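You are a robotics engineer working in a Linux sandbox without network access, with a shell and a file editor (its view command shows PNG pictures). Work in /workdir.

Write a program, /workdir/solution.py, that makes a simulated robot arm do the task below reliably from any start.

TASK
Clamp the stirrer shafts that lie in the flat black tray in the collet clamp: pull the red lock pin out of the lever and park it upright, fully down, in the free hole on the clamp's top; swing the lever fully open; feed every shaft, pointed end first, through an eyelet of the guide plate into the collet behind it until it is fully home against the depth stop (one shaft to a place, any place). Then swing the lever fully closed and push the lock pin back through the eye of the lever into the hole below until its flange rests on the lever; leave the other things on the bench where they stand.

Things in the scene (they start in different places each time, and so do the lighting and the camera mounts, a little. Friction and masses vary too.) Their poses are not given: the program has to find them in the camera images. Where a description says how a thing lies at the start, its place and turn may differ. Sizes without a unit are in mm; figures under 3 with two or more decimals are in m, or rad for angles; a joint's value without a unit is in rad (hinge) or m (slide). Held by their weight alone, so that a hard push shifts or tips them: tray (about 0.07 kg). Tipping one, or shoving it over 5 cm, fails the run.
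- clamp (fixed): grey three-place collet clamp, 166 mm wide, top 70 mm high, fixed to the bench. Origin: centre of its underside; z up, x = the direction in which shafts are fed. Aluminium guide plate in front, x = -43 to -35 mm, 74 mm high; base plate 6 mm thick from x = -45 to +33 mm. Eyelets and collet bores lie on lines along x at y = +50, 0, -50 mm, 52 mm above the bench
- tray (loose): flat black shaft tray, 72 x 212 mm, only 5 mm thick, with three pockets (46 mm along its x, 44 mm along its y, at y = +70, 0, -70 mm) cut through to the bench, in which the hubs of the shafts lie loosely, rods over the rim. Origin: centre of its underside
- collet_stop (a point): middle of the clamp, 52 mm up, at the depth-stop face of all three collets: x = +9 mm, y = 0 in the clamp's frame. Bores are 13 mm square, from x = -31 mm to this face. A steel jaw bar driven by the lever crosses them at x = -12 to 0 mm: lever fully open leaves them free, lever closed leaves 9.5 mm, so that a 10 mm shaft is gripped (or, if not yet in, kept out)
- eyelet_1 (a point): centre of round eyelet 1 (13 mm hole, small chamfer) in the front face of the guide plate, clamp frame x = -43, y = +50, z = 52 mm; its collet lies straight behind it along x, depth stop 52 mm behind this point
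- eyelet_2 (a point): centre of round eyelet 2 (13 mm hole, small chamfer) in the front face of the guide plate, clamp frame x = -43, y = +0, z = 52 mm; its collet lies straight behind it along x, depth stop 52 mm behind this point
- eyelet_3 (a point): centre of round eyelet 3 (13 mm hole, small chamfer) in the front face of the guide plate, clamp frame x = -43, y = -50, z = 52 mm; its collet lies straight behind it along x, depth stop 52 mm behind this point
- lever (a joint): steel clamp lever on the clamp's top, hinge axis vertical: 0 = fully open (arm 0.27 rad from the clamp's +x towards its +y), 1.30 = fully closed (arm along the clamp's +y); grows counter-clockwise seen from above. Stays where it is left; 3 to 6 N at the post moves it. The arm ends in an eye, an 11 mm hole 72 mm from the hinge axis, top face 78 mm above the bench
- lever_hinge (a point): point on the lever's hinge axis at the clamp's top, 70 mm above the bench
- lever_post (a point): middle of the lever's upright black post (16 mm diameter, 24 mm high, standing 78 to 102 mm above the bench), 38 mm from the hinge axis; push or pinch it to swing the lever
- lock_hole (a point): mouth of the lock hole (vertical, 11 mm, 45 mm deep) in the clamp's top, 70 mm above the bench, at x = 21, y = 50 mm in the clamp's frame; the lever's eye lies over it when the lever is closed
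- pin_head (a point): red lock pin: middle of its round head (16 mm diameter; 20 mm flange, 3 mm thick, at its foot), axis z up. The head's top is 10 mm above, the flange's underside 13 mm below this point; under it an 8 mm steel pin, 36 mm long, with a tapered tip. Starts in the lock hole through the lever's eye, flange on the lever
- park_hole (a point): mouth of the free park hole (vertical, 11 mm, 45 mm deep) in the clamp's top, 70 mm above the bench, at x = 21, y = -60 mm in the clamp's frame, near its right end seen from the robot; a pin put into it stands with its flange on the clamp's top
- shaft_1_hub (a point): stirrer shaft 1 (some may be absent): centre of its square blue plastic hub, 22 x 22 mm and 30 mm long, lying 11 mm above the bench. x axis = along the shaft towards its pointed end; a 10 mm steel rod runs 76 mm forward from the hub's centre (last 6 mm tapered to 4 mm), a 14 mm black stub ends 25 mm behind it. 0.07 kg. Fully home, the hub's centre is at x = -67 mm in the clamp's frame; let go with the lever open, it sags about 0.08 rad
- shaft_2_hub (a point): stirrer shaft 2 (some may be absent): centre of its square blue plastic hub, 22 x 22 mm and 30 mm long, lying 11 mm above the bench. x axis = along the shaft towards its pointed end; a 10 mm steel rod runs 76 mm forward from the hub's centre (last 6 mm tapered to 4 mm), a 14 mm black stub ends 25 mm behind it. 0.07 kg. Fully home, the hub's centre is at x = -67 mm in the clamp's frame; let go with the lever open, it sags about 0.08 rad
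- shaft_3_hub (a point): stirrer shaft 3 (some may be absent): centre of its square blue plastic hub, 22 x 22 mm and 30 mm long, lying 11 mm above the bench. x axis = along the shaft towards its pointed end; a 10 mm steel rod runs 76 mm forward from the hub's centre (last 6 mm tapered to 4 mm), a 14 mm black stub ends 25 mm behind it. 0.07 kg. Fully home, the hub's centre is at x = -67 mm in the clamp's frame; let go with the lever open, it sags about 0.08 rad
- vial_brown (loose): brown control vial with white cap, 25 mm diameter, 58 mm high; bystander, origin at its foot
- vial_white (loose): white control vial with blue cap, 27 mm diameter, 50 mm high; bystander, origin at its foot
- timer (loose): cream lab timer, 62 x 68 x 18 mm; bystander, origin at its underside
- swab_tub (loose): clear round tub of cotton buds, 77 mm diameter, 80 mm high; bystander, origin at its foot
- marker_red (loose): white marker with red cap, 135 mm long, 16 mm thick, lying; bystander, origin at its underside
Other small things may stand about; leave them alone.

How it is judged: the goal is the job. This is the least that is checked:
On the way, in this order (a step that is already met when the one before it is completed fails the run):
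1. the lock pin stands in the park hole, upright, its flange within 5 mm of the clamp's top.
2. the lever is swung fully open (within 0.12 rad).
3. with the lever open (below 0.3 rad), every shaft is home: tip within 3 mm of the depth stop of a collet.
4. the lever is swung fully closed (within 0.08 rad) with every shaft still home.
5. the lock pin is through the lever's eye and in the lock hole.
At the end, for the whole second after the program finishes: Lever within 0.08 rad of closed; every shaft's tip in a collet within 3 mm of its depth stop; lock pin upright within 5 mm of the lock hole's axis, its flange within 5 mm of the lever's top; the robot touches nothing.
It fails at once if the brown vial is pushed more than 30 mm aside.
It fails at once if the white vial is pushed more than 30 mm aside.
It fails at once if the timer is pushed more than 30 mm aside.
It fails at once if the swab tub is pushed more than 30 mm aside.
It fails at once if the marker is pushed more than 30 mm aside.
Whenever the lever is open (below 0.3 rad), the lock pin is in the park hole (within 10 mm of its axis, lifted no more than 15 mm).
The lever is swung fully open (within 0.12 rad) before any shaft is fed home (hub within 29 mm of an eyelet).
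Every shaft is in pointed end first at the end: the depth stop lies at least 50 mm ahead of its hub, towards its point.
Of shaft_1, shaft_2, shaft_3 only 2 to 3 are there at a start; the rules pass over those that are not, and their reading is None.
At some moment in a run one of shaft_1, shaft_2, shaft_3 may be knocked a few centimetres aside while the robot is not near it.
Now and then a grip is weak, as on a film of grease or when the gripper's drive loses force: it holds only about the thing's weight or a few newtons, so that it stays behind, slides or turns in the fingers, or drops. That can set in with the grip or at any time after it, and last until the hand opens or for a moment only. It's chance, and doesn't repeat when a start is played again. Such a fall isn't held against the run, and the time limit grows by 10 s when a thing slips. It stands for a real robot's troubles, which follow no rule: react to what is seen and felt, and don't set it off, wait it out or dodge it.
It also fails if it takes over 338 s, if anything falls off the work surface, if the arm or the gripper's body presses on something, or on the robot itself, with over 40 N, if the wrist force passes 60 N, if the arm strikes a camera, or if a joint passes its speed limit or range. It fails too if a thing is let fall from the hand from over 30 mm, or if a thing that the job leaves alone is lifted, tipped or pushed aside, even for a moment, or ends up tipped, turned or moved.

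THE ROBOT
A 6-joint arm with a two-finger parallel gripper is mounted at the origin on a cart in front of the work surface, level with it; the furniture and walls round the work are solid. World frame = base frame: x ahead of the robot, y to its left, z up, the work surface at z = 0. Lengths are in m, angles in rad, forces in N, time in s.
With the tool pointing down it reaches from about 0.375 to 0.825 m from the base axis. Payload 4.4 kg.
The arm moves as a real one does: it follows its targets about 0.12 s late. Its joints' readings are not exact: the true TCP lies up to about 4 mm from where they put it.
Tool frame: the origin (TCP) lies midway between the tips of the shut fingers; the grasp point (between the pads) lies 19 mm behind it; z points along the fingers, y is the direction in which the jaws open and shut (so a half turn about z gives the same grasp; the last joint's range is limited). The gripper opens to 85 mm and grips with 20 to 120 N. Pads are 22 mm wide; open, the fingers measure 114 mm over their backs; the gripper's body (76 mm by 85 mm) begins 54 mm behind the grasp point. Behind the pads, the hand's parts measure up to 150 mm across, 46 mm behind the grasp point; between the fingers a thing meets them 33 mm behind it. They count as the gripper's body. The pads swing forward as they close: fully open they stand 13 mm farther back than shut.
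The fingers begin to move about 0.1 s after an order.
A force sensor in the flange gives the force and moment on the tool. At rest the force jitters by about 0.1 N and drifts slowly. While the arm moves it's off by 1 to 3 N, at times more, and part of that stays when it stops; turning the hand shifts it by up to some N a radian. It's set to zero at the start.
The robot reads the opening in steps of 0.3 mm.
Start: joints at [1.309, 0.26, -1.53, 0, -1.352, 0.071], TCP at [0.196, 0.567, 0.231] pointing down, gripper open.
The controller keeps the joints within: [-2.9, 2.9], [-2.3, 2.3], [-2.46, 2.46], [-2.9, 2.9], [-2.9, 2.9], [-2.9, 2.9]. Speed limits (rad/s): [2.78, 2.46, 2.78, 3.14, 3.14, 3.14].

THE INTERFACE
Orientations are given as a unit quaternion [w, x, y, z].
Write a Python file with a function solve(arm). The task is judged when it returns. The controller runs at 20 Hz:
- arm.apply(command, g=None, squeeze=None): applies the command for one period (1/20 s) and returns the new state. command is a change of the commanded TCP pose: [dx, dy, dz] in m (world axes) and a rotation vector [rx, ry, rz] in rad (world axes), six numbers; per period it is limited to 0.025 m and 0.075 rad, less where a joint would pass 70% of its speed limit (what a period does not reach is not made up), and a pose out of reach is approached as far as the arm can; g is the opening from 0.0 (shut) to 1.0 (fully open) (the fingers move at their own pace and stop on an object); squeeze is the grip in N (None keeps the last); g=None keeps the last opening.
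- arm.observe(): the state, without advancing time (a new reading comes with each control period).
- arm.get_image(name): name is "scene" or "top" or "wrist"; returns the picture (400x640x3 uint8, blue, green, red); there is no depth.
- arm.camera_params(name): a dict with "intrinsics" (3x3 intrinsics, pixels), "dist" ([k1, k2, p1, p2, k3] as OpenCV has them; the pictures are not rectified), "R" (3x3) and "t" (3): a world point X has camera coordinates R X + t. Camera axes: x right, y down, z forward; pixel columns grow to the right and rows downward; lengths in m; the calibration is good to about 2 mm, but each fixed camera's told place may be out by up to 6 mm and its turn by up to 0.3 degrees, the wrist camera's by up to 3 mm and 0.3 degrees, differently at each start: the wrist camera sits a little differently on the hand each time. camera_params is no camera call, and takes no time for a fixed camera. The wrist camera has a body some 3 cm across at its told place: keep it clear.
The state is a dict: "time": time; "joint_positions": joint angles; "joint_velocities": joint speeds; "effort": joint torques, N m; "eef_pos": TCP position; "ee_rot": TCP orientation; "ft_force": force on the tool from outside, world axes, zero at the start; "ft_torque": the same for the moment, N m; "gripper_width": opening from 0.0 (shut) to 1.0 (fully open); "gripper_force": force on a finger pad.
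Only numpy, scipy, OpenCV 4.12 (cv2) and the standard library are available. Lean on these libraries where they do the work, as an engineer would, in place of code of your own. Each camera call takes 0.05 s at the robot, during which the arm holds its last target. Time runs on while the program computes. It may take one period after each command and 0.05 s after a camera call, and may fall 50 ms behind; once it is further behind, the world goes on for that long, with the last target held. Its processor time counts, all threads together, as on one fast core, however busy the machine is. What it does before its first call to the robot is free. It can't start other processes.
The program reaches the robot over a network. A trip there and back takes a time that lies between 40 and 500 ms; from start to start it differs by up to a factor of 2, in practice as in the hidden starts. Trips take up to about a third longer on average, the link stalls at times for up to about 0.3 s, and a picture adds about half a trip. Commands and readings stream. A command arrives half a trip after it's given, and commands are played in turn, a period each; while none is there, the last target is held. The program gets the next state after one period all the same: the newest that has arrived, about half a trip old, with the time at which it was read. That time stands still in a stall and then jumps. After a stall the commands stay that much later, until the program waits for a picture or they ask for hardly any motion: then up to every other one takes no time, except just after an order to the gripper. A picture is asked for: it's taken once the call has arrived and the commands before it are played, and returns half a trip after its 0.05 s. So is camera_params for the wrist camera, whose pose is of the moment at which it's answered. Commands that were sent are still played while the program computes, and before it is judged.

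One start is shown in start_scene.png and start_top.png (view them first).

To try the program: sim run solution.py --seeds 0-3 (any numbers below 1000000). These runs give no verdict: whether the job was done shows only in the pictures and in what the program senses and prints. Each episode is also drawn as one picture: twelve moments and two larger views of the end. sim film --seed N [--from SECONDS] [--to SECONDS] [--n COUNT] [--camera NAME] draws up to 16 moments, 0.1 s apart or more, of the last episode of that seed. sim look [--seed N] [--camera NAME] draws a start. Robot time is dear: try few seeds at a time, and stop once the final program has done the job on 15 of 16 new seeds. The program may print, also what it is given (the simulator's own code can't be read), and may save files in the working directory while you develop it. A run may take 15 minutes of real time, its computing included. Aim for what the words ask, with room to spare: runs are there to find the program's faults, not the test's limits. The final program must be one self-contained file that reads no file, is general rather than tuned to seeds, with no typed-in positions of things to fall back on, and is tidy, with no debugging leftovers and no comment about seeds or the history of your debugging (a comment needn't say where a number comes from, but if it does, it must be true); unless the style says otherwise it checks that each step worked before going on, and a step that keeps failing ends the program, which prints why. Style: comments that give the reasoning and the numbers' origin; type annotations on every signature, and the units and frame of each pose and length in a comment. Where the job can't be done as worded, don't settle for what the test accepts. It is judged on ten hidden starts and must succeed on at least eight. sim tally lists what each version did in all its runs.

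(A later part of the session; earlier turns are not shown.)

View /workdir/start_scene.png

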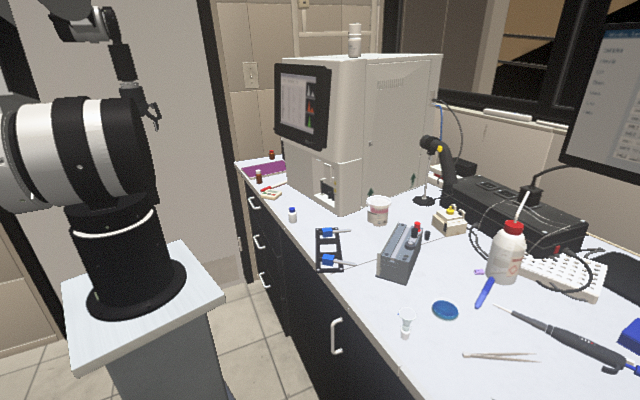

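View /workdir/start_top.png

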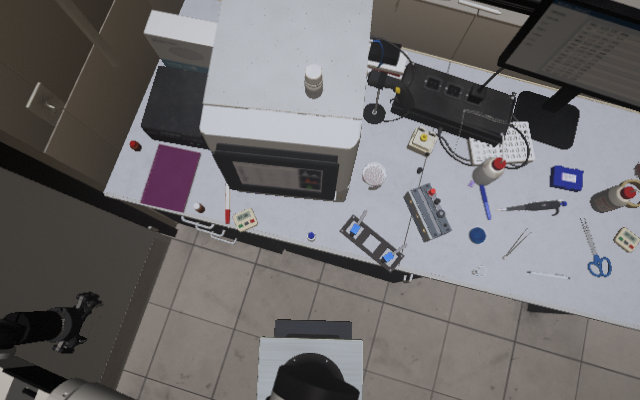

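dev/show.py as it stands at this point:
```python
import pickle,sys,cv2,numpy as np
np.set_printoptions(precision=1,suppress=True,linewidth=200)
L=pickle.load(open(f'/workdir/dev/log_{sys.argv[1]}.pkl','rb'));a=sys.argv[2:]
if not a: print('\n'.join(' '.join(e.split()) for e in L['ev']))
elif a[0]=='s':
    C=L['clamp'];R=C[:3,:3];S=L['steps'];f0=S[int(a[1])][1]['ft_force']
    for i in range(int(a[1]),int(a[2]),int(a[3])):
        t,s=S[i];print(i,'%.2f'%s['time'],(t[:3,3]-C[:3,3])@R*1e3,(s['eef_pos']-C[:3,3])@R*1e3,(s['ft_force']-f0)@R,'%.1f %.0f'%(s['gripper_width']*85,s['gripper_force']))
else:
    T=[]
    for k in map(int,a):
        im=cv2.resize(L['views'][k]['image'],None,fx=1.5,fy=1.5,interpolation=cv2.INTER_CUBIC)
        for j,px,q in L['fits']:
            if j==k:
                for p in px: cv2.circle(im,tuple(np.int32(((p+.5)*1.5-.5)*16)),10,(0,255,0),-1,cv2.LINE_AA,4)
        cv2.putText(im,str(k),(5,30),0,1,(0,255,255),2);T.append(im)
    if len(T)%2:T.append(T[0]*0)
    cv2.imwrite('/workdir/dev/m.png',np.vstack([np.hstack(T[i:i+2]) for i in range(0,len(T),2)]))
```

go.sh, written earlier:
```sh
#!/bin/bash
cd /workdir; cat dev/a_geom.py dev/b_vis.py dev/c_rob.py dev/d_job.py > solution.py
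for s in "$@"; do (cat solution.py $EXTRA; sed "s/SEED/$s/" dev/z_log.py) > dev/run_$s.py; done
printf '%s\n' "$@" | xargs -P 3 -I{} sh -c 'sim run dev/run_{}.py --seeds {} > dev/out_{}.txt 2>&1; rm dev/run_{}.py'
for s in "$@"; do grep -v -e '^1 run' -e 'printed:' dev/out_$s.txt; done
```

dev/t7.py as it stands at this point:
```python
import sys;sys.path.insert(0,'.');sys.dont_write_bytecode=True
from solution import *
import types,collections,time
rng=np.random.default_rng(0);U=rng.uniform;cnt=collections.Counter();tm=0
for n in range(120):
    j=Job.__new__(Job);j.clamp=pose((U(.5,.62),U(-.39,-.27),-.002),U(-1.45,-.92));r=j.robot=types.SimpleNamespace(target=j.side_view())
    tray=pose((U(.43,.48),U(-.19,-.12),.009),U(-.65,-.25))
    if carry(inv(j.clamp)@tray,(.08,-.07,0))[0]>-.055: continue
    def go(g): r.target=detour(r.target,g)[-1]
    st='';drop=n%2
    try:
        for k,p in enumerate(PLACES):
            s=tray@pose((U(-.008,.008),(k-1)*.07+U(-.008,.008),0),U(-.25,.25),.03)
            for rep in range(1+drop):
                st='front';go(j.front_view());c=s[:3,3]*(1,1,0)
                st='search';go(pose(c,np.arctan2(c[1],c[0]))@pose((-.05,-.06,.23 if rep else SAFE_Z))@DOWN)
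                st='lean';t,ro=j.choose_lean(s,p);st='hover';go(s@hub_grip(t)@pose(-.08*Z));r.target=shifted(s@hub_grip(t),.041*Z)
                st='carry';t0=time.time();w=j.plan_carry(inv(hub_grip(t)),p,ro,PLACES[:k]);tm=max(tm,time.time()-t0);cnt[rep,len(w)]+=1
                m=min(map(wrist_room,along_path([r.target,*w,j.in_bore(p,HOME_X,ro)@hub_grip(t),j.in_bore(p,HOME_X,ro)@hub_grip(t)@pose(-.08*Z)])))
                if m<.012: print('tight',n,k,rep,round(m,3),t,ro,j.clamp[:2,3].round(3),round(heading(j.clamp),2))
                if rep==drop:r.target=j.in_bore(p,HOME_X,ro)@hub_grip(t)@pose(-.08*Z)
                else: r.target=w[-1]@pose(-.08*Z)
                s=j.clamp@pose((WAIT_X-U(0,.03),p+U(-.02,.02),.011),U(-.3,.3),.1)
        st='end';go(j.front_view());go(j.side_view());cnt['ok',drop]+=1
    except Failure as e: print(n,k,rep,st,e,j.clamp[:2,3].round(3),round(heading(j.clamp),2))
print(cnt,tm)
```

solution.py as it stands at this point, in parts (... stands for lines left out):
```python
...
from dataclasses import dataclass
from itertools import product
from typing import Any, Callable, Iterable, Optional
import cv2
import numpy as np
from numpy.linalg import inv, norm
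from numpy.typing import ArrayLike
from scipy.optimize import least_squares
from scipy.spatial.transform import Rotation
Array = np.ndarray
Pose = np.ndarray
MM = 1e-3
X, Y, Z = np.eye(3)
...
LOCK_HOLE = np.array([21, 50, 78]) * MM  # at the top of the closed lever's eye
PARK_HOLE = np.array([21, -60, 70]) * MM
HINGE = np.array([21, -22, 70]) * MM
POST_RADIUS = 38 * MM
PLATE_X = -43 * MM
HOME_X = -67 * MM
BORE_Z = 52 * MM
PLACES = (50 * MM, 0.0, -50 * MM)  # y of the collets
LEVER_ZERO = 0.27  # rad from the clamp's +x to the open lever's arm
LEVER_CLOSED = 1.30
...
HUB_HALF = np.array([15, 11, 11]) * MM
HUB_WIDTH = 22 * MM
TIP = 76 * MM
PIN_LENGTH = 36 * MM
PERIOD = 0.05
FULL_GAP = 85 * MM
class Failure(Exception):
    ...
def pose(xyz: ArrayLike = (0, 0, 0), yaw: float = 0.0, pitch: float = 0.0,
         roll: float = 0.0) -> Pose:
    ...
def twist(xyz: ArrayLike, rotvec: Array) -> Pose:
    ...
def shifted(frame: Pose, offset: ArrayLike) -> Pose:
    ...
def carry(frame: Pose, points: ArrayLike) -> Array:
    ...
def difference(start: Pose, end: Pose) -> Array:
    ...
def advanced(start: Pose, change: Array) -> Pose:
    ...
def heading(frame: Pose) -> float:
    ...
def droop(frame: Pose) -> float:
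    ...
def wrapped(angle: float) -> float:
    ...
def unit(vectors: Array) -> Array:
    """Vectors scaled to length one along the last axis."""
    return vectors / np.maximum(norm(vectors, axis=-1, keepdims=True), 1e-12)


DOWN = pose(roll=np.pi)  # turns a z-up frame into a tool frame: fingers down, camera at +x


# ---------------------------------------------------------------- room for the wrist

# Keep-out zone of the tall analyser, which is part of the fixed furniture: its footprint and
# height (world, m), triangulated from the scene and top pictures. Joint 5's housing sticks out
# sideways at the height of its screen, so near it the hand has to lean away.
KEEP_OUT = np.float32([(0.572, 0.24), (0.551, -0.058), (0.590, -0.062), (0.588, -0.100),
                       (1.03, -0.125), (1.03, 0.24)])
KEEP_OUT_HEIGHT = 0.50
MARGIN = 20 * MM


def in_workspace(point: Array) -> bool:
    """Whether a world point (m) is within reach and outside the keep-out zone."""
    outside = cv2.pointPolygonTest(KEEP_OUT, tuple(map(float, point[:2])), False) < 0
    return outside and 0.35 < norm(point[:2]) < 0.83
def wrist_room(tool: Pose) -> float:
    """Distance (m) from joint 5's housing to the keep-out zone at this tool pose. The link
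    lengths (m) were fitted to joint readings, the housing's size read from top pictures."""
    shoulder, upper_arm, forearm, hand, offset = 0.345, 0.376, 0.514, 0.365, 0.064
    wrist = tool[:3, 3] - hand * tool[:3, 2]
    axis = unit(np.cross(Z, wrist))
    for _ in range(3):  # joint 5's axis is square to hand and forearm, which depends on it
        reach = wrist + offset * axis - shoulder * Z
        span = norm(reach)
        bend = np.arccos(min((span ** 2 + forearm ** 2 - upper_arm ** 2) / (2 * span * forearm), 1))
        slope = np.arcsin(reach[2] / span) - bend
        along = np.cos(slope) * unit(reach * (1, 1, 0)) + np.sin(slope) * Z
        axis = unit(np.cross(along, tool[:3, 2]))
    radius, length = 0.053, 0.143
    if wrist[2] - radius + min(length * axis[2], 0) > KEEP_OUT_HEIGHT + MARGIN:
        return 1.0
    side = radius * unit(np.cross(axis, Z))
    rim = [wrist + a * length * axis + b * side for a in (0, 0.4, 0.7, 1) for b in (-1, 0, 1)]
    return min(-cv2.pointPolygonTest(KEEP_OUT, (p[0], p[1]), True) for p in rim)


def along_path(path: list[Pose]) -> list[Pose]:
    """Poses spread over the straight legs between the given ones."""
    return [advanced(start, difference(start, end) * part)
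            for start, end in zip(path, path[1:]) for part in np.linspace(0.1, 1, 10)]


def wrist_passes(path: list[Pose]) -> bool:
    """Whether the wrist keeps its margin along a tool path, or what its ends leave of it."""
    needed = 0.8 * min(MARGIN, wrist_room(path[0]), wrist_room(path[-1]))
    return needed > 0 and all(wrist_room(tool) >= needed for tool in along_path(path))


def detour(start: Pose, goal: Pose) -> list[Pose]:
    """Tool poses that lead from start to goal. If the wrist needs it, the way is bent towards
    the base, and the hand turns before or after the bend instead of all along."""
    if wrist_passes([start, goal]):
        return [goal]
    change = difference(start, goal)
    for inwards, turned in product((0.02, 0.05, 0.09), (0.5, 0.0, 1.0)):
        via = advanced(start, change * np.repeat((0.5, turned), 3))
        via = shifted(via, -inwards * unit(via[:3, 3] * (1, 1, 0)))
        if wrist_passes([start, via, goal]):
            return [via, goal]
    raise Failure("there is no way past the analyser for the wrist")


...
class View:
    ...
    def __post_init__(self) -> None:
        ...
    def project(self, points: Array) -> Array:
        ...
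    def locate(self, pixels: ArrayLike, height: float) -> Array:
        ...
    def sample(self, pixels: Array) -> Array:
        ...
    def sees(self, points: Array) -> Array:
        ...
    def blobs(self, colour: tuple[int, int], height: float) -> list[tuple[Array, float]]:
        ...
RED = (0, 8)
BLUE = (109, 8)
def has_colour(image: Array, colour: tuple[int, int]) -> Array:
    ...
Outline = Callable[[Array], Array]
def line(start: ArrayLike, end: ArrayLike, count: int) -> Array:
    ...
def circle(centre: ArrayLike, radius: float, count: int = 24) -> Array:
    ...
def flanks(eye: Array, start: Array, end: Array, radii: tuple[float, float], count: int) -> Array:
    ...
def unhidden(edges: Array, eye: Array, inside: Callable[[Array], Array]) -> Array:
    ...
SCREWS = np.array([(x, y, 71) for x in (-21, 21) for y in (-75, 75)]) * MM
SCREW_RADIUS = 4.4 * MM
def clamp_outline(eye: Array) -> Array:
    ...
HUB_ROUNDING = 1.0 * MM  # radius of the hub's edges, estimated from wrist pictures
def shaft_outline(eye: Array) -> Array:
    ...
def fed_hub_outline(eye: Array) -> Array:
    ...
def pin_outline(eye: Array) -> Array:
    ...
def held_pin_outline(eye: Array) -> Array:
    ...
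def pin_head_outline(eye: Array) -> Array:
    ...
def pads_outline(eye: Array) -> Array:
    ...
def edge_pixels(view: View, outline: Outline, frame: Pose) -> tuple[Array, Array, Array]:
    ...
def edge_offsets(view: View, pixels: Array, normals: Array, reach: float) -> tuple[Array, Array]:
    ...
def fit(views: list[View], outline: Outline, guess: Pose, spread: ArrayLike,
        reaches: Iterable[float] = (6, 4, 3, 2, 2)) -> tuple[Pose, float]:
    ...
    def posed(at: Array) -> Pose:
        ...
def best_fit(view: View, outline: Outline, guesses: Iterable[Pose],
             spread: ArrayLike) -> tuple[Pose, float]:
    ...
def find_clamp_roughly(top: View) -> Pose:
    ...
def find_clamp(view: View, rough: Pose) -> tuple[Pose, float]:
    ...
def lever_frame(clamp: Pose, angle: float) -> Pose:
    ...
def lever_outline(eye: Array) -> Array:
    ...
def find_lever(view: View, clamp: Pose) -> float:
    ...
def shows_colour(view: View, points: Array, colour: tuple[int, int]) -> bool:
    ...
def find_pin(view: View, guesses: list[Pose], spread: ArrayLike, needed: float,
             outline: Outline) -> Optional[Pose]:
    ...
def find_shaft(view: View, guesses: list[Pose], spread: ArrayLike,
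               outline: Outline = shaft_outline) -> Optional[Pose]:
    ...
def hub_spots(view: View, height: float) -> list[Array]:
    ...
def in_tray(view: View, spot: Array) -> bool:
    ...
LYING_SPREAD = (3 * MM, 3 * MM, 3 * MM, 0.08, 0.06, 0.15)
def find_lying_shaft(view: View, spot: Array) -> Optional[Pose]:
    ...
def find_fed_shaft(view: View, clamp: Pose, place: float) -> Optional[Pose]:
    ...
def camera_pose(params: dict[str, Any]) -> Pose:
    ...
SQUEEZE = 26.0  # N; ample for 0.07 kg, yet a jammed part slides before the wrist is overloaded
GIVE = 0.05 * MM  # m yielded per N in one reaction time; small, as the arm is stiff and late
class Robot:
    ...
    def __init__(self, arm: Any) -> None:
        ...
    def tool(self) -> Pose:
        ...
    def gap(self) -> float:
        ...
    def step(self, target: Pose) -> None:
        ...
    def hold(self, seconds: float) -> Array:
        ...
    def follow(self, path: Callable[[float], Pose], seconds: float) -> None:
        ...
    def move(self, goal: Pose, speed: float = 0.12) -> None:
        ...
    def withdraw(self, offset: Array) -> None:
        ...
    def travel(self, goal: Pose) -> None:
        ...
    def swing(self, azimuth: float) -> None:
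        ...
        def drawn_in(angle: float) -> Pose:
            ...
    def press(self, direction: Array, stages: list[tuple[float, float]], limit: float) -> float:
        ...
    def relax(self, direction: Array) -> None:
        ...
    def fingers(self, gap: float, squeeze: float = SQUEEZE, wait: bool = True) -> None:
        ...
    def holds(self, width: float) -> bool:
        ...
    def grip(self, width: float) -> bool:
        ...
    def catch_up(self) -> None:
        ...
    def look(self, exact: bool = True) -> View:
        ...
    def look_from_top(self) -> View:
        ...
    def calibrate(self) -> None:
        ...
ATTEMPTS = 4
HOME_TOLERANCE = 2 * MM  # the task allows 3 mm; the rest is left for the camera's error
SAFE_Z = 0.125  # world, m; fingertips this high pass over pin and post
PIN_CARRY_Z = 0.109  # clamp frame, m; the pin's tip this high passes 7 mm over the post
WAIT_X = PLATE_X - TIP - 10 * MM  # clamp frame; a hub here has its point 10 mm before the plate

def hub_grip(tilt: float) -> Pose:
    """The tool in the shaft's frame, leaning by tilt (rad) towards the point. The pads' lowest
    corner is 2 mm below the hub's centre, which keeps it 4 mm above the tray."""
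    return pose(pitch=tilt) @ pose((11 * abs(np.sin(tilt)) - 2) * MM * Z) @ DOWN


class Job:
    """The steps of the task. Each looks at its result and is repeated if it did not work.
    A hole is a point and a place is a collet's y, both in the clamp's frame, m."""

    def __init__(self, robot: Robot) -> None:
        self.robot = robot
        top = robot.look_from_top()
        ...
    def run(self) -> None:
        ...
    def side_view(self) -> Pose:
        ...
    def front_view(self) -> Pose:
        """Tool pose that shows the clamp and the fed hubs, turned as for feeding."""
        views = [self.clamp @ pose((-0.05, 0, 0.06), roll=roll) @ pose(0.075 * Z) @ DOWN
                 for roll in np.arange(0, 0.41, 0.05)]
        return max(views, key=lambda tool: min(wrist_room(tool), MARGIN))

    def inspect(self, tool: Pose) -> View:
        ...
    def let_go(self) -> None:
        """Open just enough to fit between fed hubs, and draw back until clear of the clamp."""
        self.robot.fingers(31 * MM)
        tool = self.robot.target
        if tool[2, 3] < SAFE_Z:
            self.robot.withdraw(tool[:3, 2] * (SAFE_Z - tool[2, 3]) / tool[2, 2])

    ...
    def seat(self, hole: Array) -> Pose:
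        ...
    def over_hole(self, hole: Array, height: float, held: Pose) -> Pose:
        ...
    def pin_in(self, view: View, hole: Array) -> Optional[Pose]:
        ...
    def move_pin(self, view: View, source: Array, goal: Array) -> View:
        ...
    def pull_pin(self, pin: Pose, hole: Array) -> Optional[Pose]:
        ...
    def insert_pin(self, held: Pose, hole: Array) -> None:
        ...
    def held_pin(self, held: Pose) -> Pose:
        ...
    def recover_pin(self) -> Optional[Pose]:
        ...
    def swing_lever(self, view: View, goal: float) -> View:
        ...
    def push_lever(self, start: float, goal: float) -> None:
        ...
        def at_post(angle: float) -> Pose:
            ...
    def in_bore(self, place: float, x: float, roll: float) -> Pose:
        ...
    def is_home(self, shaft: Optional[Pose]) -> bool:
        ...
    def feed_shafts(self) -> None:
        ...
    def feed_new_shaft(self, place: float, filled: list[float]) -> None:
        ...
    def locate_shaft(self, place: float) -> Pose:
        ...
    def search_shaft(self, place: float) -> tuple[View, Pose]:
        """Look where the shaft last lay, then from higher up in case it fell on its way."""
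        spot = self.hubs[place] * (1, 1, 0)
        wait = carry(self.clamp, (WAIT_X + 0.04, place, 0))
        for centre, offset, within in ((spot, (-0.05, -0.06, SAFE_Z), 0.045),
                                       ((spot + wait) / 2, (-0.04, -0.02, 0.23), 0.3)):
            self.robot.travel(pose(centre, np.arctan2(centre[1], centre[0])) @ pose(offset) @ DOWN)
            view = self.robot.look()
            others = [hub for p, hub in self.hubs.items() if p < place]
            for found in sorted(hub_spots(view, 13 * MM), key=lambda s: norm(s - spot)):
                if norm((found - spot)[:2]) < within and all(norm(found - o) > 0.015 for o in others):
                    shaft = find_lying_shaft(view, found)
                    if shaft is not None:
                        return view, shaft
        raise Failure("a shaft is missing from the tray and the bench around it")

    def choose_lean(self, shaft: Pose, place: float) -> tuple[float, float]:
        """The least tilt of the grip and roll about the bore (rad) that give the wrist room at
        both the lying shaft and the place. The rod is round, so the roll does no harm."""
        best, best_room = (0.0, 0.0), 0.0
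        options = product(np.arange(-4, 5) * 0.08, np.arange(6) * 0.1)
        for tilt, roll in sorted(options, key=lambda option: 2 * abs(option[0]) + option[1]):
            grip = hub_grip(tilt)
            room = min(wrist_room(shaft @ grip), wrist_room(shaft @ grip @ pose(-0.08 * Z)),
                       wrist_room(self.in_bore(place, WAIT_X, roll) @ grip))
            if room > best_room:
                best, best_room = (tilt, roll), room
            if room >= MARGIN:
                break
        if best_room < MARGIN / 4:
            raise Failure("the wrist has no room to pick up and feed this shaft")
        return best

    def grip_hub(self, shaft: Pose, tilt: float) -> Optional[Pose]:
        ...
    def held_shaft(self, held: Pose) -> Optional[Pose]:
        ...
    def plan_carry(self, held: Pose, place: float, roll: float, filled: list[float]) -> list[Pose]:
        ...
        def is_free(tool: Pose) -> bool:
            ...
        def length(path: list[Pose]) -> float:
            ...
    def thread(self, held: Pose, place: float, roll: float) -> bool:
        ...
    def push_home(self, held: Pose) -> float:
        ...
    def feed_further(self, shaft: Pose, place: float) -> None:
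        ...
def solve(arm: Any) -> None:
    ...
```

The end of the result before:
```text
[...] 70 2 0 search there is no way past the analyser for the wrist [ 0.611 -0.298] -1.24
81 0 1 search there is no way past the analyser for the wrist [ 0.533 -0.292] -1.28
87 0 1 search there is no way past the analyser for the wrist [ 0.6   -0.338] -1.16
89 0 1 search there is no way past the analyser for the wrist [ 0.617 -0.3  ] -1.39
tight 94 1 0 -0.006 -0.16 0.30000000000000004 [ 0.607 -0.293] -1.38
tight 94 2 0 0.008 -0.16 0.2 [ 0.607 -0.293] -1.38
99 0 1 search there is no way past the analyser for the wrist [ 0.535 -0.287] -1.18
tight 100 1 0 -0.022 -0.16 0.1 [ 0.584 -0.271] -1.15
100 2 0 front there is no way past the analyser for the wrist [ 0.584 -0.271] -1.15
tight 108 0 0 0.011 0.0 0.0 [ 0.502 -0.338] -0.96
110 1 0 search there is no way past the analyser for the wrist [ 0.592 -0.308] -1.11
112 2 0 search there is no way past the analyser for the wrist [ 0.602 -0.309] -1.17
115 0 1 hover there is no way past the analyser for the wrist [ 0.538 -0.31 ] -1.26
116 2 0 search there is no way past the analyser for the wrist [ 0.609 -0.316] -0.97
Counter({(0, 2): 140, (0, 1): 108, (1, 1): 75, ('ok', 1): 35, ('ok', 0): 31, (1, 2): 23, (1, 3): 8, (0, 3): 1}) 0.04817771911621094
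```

```bash
cd /workdir; python3 - <<'E'
exec(open('dev/ed.py').read())
block('a_geom.py','def detour','    raise Failure("there is no way','''def drawn_in(tool: Pose, distance: float) -> Pose:
    """The pose moved level towards the robot's base by distance (m)."""
    return shifted(tool, -distance * unit(tool[:3, 3] * (1, 1, 0)))


def roomiest(tools: Iterable[Pose]) -> Pose:
    """The first tool pose that gives the wrist its margin, or else the one that comes closest."""
    return max(tools, key=lambda tool: min(wrist_room(tool), MARGIN))


def detour(start: Pose, goal: Pose) -> list[Pose]:
    """Tool poses that lead from start to goal, bent towards the base if the wrist needs it."""
    middle = advanced(start, difference(start, goal) / 2)
    bends = [[]] + [[drawn_in(middle, d)] for d in (0.03, 0.06, 0.1)]
    bends += [[drawn_in(start, d), drawn_in(goal, d)] for d in (0.05, 0.1, 0.15)]
    for bend in bends:
        if all(in_workspace(via[:3, 3]) for via in bend) and wrist_passes([start, *bend, goal]):
            return [*bend, goal]
''')
sub('a_geom.py','''by distance (m)."""
    return shifted(tool, -distance * unit''','''by distance (m), as far as reach allows."""
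    distance = np.clip(norm(tool[:2, 3]) - 0.39, 0, distance)
    return shifted(tool, -distance * unit''','all(in_workspace(via[:3, 3]) for via in bend) and ','')
sub('d_job.py','''        views = [self.clamp @ pose((-0.05, 0, 0.06), roll=roll) @ pose(0.075 * Z) @ DOWN
                 for roll in np.arange(0, 0.41, 0.05)]
        return max(views, key=lambda tool: min(wrist_room(tool), MARGIN))
''','''        return roomiest(self.clamp @ pose((-0.05, 0, 0.06), roll=roll) @ pose(0.075 * Z) @ DOWN
                        for roll in np.arange(0, 0.41, 0.05))
''','''            self.robot.withdraw(tool[:3, 2] * (SAFE_Z - tool[2, 3]) / tool[2, 2])
''','''            self.robot.withdraw((raised(tool) - tool)[:3, 3])
''','class Job:','''def raised(tool: Pose) -> Pose:
    """The tool lifted to SAFE_Z as steeply as it can be while staying in the pads' plane."""
    up = Z - tool[2, 1] * tool[:3, 1]
    return shifted(tool, up * (SAFE_Z - tool[2, 3]) / up[2])


class Job:''','''            room = min(wrist_room(shaft @ grip), wrist_room(shaft @ grip @ pose(-0.08 * Z)),
                       wrist_room(self.in_bore(place, WAIT_X, roll) @ grip))
''','''            room = min(map(wrist_room, (shaft @ grip, shaft @ grip @ pose(-0.08 * Z),
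                                        self.in_bore(place, WAIT_X, roll) @ grip,
                                        self.in_bore(place, HOME_X, roll) @ grip)))
''','''            self.robot.travel(pose(centre, np.arctan2(centre[1], centre[0])) @ pose(offset) @ DOWN)
''','''            tool = pose(centre, np.arctan2(centre[1], centre[0])) @ pose(offset) @ DOWN
            self.robot.travel(roomiest(drawn_in(tool, d) for d in np.arange(0, 0.11, 0.02)))
''')
sub('t7.py',"go(pose(c,np.arctan2(c[1],c[0]))@pose((-.05,-.06,.23 if rep else SAFE_Z))@DOWN)","go(roomiest(drawn_in(pose(c,np.arctan2(c[1],c[0]))@pose((-.05,-.06,.23 if rep else SAFE_Z))@DOWN,d) for d in np.arange(0,.11,.02)))",",j.in_bore(p,HOME_X,ro)@hub_grip(t)@pose(-.08*Z)]",",raised(j.in_bore(p,HOME_X,ro)@hub_grip(t))]","=j.in_bore(p,HOME_X,ro)@hub_grip(t)@pose(-.08*Z)","=raised(j.in_bore(p,HOME_X,ro)@hub_grip(t))","w[-1]@pose(-.08*Z)","raised(w[-1])")
E
cat dev/a_geom.py dev/b_vis.py dev/c_rob.py dev/d_job.py > solution.py; python3 dev/t7.py
```

```text
5 0 1 hover there is no way past the analyser for the wrist [ 0.615 -0.346] -1.16
7 0 1 search there is no way past the analyser for the wrist [ 0.606 -0.293] -1.1
11 0 1 hover there is no way past the analyser for the wrist [ 0.6   -0.344] -1.28
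14 2 0 search there is no way past the analyser for the wrist [ 0.608 -0.32 ] -1.43
tight 17 0 0 0.009 0.0 0.1 [ 0.518 -0.319] -1.08
31 0 1 lean the wrist has no room to pick up and feed this shaft [ 0.603 -0.283] -1.18
tight 34 0 0 0.01 -0.16 0.30000000000000004 [ 0.556 -0.29 ] -1.17
35 0 1 lean the wrist has no room to pick up and feed this shaft [ 0.55  -0.271] -1.23
36 2 0 front there is no way past the analyser for the wrist [ 0.515 -0.288] -1.31
43 0 1 search there is no way past the analyser for the wrist [ 0.585 -0.308] -1.04
47 0 1 search there is no way past the analyser for the wrist [ 0.605 -0.329] -1.25
49 0 1 hover there is no way past the analyser for the wrist [ 0.603 -0.335] -1.38
53 0 1 lean the wrist has no room to pick up and feed this shaft [ 0.582 -0.272] -1.05
55 0 1 hover there is no way past the analyser for the wrist [ 0.578 -0.3  ] -1.42
tight 62 0 0 0.012 -0.08 0.0 [ 0.532 -0.373] -0.94
65 0 1 search there is no way past the analyser for the wrist [ 0.617 -0.321] -1.38
tight 67 0 0 0.007 -0.08 0.5 [ 0.583 -0.271] -1.4
67 0 1 hover there is no way past the analyser for the wrist [ 0.583 -0.271] -1.4
69 0 1 hover there is no way past the analyser for the wrist [ 0.595 -0.334] -1.16
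71 0 1 search there is no way past the analyser for the wrist [ 0.581 -0.305] -1.16
75 0 1 front there is no way past the analyser for the wrist [ 0.603 -0.298] -1.28
82 1 0 search there is no way past the analyser for the wrist [ 0.593 -0.302] -1.1
84 1 0 search there is no way past the analyser for the wrist [ 0.533 -0.292] -1.28
96 1 0 search there is no way past the analyser for the wrist [ 0.582 -0.307] -1.15
tight 103 1 0 0.011 -0.08 0.2 [ 0.59 -0.33] -1.26
105 0 1 front there is no way past the analyser for the wrist [ 0.535 -0.287] -1.18
tight 106 2 0 0.011 -0.08 0.1 [ 0.584 -0.271] -1.15
tight 115 0 0 0.011 0.0 0.0 [ 0.502 -0.338] -0.96
tight 119 2 0 0.012 -0.16 0.1 [ 0.602 -0.309] -1.17
Counter({(0, 2): 129, (0, 1): 107, (1, 1): 76, ('ok', 0): 38, ('ok', 1): 34, (1, 2): 19, (1, 3): 7, (0, 3): 2, (0, 5): 1}) 0.08245420455932617
```

```bash
cd /workdir; python3 - <<'E'
exec(open('dev/ed.py').read())
s=open('dev/a_geom.py').read();s=s[:s.index('def wrist_passes')]+'''def wrist_passes(path: list[Pose], share: float = 0.8) -> bool:
    """Whether the wrist keeps a share of its margin (or of what the ends leave) on a tool path."""
    needed = share * min(MARGIN, wrist_room(path[0]), wrist_room(path[-1]))
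    return needed > 0 and all(wrist_room(tool) >= needed for tool in along_path(path))


def backed(tool: Pose, distance: float) -> Pose:
    """The pose moved back (m, world -x) from the analyser's front, as far as reach allows."""
    return shifted(tool, -np.clip(norm(tool[:2, 3]) - 0.39, 0, distance) * X)


def roomiest(tools: Iterable[Pose]) -> Pose:
    """The first tool pose that gives the wrist its margin, or else the one that comes closest."""
    return max(tools, key=lambda tool: min(wrist_room(tool), MARGIN))


def detour(start: Pose, goal: Pose) -> list[Pose]:
    """Tool poses that lead from start to goal, bent round the analyser if the wrist needs it."""
    middle = advanced(start, difference(start, goal) / 2)
    bends = [[]] + [[backed(middle, d)] for d in (0.03, 0.06, 0.1)]
    bends += [[backed(start, d), backed(goal, d)] for d in (0.05, 0.1, 0.15)]
    for share, bend in product((0.8, 0.4), bends):
        if wrist_passes([start, *bend, goal], share):
            return [*bend, goal]
    raise Failure("there is no way past the analyser for the wrist")


'''
open('dev/a_geom.py','w').write(s)
sub('a_geom.py','''    if wrist[2] - radius + min(length * axis[2], 0) > KEEP_OUT_HEIGHT + MARGIN:
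        return 1.0
''','','KEEP_OUT_HEIGHT = 0.50\n','','''its footprint and
# height (world, m),''','''its footprint
# (world, m),''','for a in (0, 0.4, 0.7, 1) for b in (-1, 0, 1)]','''for a in np.linspace(0, 1, 8) for b in (-1, 1)]
    rim += [wrist + length * axis + b * side for b in np.linspace(-0.7, 0.7, 5)]''')
sub('d_job.py','drawn_in(tool, d) for d in np.arange(0, 0.11, 0.02)','backed(tool, d) for d in np.arange(0, 0.13, 0.02)','''            room = min(map(wrist_room, (shaft @ grip, shaft @ grip @ pose(-0.08 * Z),
                                        self.in_bore(place, WAIT_X, roll) @ grip,
                                        self.in_bore(place, HOME_X, roll) @ grip)))
''','''            feeding = [self.in_bore(place, x, roll) @ grip for x in np.linspace(WAIT_X, HOME_X, 3)]
            room = min(map(wrist_room, (shaft @ grip, shaft @ grip @ pose(-0.08 * Z), *feeding)))
''')
sub('t7.py','drawn_in','backed','0,.11','0,.13')
E
cat dev/a_geom.py dev/b_vis.py dev/c_rob.py dev/d_job.py > solution.py; python3 dev/t7.py; time dev/go.sh 25 13 26 19 20 35
```

```text
tight 91 0 1 0.009 0.32 0.1 [ 0.601 -0.281] -1.17
Counter({(0, 2): 175, (0, 1): 126, (1, 1): 103, ('ok', 0): 53, ('ok', 1): 48, (1, 2): 36, (1, 3): 5, (0, 3): 2}) 0.03924250602722168
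seed 25: ran (183.27 s, 3.76 s of it while the program computed)
  peaks (forces smoothed over 0.04 s; joint_speed as a share of its limit): {'wrist_N': 23.79, 'joint_speed': 0.44}
    Done: all shafts are home, the lever is closed and locked.
    lag 0.29 3 shafts room 23 ['53.4 moved 9', '83.8 moved 9', '115.3 moved 9']
seed 25 drawn, picture: /workdir/pics/film_19_25.png
seed 13: ran (188.26 s, 3.84 s of it while the program computed)
  peaks (forces smoothed over 0.04 s; joint_speed as a share of its limit): {'wrist_N': 22.14, 'joint_speed': 0.43}
    Done: all shafts are home, the lever is closed and locked.
    lag 0.35 3 shafts room 23 ['54.4 moved 6', '86.4 moved 24', '117.8 moved 6']
seed 13 drawn, picture: /workdir/pics/film_21_13.png
seed 26: ran (177.6 s, 3.68 s of it while the program computed)
  peaks (forces smoothed over 0.04 s; joint_speed as a share of its limit): {'wrist_N': 21.22, 'joint_speed': 0.44}
    Done: all shafts are home, the lever is closed and locked.
    lag 0.25 3 shafts room 24 ['51.8 moved 24', '80.3 moved 10', '87.7 WEAK gap 21.7 force 6.6', '111.4 moved 10']
seed 26 drawn, picture: /workdir/pics/film_20_26.png
seed 19: ran (163.97 s, 2.57 s of it while the program computed)
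  peaks (forces smoothed over 0.04 s; joint_speed as a share of its limit): {'wrist_N': 24.54, 'joint_speed': 0.44}
    Gave up: a shaft does not stay home when the lever is closed.
    lag 0.33 2 shafts room 21 ['54.5 moved 8', '83.2 moved 25']
seed 19 drawn, picture: /workdir/pics/film_22_19.png
seed 20: ran (163.66 s, 2.65 s of it while the program computed)
  peaks (forces smoothed over 0.04 s; joint_speed as a share of its limit): {'wrist_N': 24.53, 'joint_speed': 0.44}
    Done: all shafts are home, the lever is closed and locked.
    lag 0.39 2 shafts room 20 ['56.5 moved 9', '89.5 moved 9']
seed 20 drawn, picture: /workdir/pics/film_23_20.png
seed 35: ran (173.3 s, 3.72 s of it while the program computed)
  peaks (forces smoothed over 0.04 s; joint_speed as a share of its limit): {'wrist_N': 21.05, 'joint_speed': 0.44}
    Done: all shafts are home, the lever is closed and locked.
    lag 0.25 3 shafts room 19 ['51.2 moved 4', '79.2 moved 3', '108.2 moved 3']
seed 35 drawn, picture: /workdir/pics/film_24_35.png

real	11m14.464s
user	0m1.299s
sys	0m0.136s
```

```bash
cd /workdir; python3 dev/show.py 19 | tail -32; for s in 25 13 26 20 35; do python3 dev/show.py $s | grep -e held_ -e locate -e find_lever; python3 dev/show.py $s | grep find_fed | tail -3; done; python3 dev/show.py 19 10 15
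```

View /workdir/dev/m.png

```text
83.2 v10 s1448 find_lying_shaft [-168.2 -99.3 12.8 768. 66.2 34. ] q=0.96
83.2 v10 s1448 moved 25
83.2 v10 s1448 choose_lean (0.000 0.000)
85.5 v11 s1486 locate_shaft [-168.8 -99.6 12. 766.8 38.1 -6. ] q=0.96
85.5 v11 s1486 choose_lean (0.000 0.000)
90.6 v11 s1575 grip_hub [ 0.8 0. 2.1 0. -0.4 -0. ]
92.9 v11 s1621 plan_carry ([ -129.8 -50. 49.9 -0. 0.4 -3141.6])
95.0 v12 s1653 held_shaft [ 0.4 -0.1 1. -1.1 -0.4 0.1] q=0.95
103.2 v12 s1817 push_home -0.064
103.2 v12 s1817 thread True q=0.95
109.0 v13 s1915 clamp ([-0.1 -0.1 -0. 0.1 1. -0.2] 0.906)
109.2 v13 s1915 find_fed_shaft [-66.4 0.1 47.8 -6.4 -81.5 -43.1] q=1.00
109.3 v13 s1915 find_fed_shaft [-66.8 -49.9 47.5 4.4 -70.3 13.9] q=0.97
112.6 v14 s1972 clamp ([ 1. 0.3 0.5 -0.8 -1.5 1.8] 0.824)
112.6 v14 s1972 find_lever 0.027
126.3 v15 s2229 clamp ([ 0.1 -0. 0.1 0.1 -0.3 -0.1] 0.823)
126.3 v15 s2229 find_lever 1.298
126.3 v15 s2229 swing_lever View(image=a q=0.82
126.5 v15 s2229 find_fed_shaft None q=0.53
126.5 v15 s2229 find_lever 1.298
141.3 v16 s2492 clamp ([-0. 0. -0. -0. -0.2 0.1] 0.812)
141.3 v16 s2492 find_lever 0.028
141.3 v16 s2492 swing_lever View(image=a q=0.81
144.6 v17 s2549 clamp ([-0.9 -0.3 -0.5 0.9 0.6 -1. ] 0.906)
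144.8 v17 s2549 find_fed_shaft [-66.7 0.2 47.7 -5.8 -77. -46.9] q=1.00
144.9 v17 s2549 find_fed_shaft [-66.9 -49.9 47.5 4.3 -73.3 14.4] q=0.96
148.2 v18 s2606 clamp ([ 0.9 0.4 0.5 -0.9 -0.8 1.3] 0.823)
148.2 v18 s2606 find_lever 0.028
162.2 v19 s2869 clamp ([ 0.1 0. -0.1 0.1 -0.8 0.2] 0.804)
162.2 v19 s2869 find_lever 1.298
162.2 v19 s2869 swing_lever View(image=a q=0.80
162.4 v19 s2869 find_fed_shaft None q=0.53
21.9 v2 s367 held_pin [ 0.3 -0. -6.7 -0.5 20.2 -0.1] q=0.89
32.0 v3 s553 find_lever 1.296
46.1 v4 s819 find_lever 0.029
56.0 v7 s977 locate_shaft [-162.4 -125.1 11.8 924.1 49.3 -2.2] q=0.99
66.5 v8 s1163 held_shaft [-0. 0. 1. -0.6 0.3 -0.5] q=1.00
86.4 v11 s1520 locate_shaft [-228.1 -78. 10.7 1002.8 25.7 -2.5] q=0.99
97.2 v12 s1714 held_shaft [ 0.3 0. 1.1 0.5 0.5 -0.8] q=1.00
117.8 v15 s2083 locate_shaft [-288.4 -42. 10.8 1011. 59.1 -3.2] q=0.99
128.8 v16 s2279 held_shaft [ 0.1 -0. 0.9 -0.8 0.3 -0.3] q=1.00
145.7 v18 s2584 find_lever 0.029
159.2 v19 s2836 find_lever 1.295
170.9 v20 s3026 held_pin [ 0. -0.4 -6.2 0.2 15.1 -8.7] q=0.74
159.4 v19 s2836 find_fed_shaft [-66.7 50.1 48.4 -0.9 2.4 250.1] q=0.99
159.6 v19 s2836 find_fed_shaft [-67. -0.5 48.1 23.5 10.6 129.1] q=0.97
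159.7 v19 s2836 find_fed_shaft [-67. -51.2 48.3 13.6 12.2 79. ] q=0.99
22.2 v2 s357 held_pin [ 0.9 -0. -6.2 -0.6 19.5 -0.9] q=0.98
32.7 v3 s547 find_lever 1.298
47.4 v4 s820 find_lever 0.024
56.9 v7 s975 locate_shaft [-126.4 -120.9 10.6 762.3 21.9 -5. ] q=0.99
67.7 v8 s1161 held_shaft [ 0.8 -0. 2. 0.5 -0.7 0.4] q=0.96
89.0 v11 s1513 locate_shaft [-192. -68.9 9.8 913.8 17.4 -1.6] q=0.97
99.6 v12 s1690 held_shaft [ 0.8 -0. 2. 0.6 0.3 0.1] q=0.96
120.3 v15 s2057 locate_shaft [-227.3 -30.4 9.9 742.4 27.2 -2.8] q=0.96
131.2 v16 s2245 held_shaft [-0.1 0. 0.8 0.3 80.4 -0.2] q=0.97
148.9 v18 s2551 find_lever 0.025
162.8 v19 s2808 find_lever 1.296
174.7 v20 s2999 held_pin [-0.2 -0.2 -6.7 -0.1 13.9 -5.3] q=0.89
163.0 v19 s2808 find_fed_shaft [-66.8 50.7 48.3 -29.1 0.1 152.8] q=1.00
163.1 v19 s2808 find_fed_shaft [-67. -0.3 47.9 13. 10.9 171.3] q=0.97
163.3 v19 s2808 find_fed_shaft [-67.1 -51.2 48. 18. 13. 89.5] q=0.95
21.4 v2 s368 held_pin [ 0.4 0.1 -6.9 -0.1 21.8 1.1] q=0.91
31.5 v3 s556 find_lever 1.294
45.3 v4 s817 find_lever 0.026
54.0 v7 s963 locate_shaft [-156.1 -83.6 10.8 573.5 25.8 -8. ] q=0.99
64.0 v8 s1142 held_shaft [ 0.2 0. 1.2 -1.3 0.3 -0.2] q=0.99
82.6 v11 s1477 locate_shaft [-196.6 -3.6 9.1 743.7 13.8 -5.6] q=0.96
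93.7 v12 s1660 held_shaft [ -0.8 0.1 -0.4 -1.7 162. -0.1] q=1.00
113.7 v15 s2023 locate_shaft [-232.7 55.6 8.8 835. 16.1 -5.5] q=0.96
124.4 v16 s2216 held_shaft [ -0.4 0.1 -0.8 -1.2 161. -0.2] q=0.97
141.1 v18 s2511 find_lever 0.030
154.2 v19 s2757 find_lever 1.297
165.6 v20 s2947 held_pin [ 0.1 -0.2 -6.7 -0. 22. -4.8] q=0.91
154.4 v19 s2757 find_fed_shaft [-66.5 49. 48.5 26.1 -19.1 -4.9] q=1.00
154.6 v19 s2757 find_fed_shaft [-67. -0.2 47.8 0.8 -1.9 114.7] q=0.96
154.7 v19 s2757 find_fed_shaft [-67. -50.3 48.2 0.7 -8.3 -94. ] q=0.93
22.9 v2 s368 held_pin [ 0.9 0. -6.8 -0.7 20.5 -0.2] q=0.92
34.1 v3 s569 find_lever 1.299
49.3 v4 s846 find_lever 0.026
59.9 v7 s1005 locate_shaft [-179.9 -64. 9.9 439.5 21. -7.3] q=0.98
70.2 v8 s1182 held_shaft [ 0.9 -0. 2. 0.4 -0.2 -0. ] q=0.93
92.3 v11 s1554 locate_shaft [-263.6 37.5 9.9 414.5 54.1 -6.5] q=0.95
104.2 v12 s1761 held_shaft [ 0.7 -0. 0.2 1. 80.4 -0.2] q=0.89
123.6 v14 s2085 find_lever 0.028
138.2 v15 s2353 find_lever 1.300
150.1 v16 s2543 held_pin [-0.2 -0.1 -6.8 -0.5 23.1 -3.4] q=0.82
120.0 v13 s2027 find_fed_shaft [-66.5 -50.3 47.2 6.5 -75. 33.6] q=0.96
138.3 v15 s2353 find_fed_shaft [-67.3 -1.2 47.2 14.1 22.1 99.4] q=0.97
138.5 v15 s2353 find_fed_shaft [-67.3 -51.7 47.5 14.4 27. 84.6] q=0.97
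21.3 v2 s368 held_pin [ 0. -0.1 -6.9 -0.6 24.7 -3.3] q=0.83
31.0 v3 s548 find_lever 1.299
44.8 v4 s809 find_lever 0.022
53.8 v7 s958 locate_shaft [-149.8 -71.7 9.3 230.9 2.5 -7.6] q=0.96
63.5 v8 s1131 held_shaft [ 0.5 0. 1.6 -0.1 0.5 0.5] q=0.99
81.5 v11 s1458 locate_shaft [-191.9 -7. 9.9 195.3 30. -7.5] q=0.96
91.2 v12 s1632 held_shaft [ 0.1 0.1 0.8 -0.9 0.8 -0.6] q=1.00
110.6 v15 s1970 locate_shaft [-212.8 57.6 7.7 369.3 -1.5 -7.1] q=0.99
120.8 v16 s2155 held_shaft [ 1.3 0.1 2. 0.2 80.6 0.7] q=1.00
137.0 v18 s2448 find_lever 0.024
149.9 v19 s2691 find_lever 1.297
161.3 v20 s2881 held_pin [-0.8 -0.2 -6.6 0.4 23.4 -4.8] q=0.89
150.1 v19 s2691 find_fed_shaft [-66.4 48.7 48.5 30. -20.7 -4.6] q=1.00
150.3 v19 s2691 find_fed_shaft [-67. -1.5 47.5 42.9 0.8 90.6] q=0.96
150.4 v19 s2691 find_fed_shaft [-66.9 -50.5 48.2 1. -8.2 -98.6] q=0.93
```

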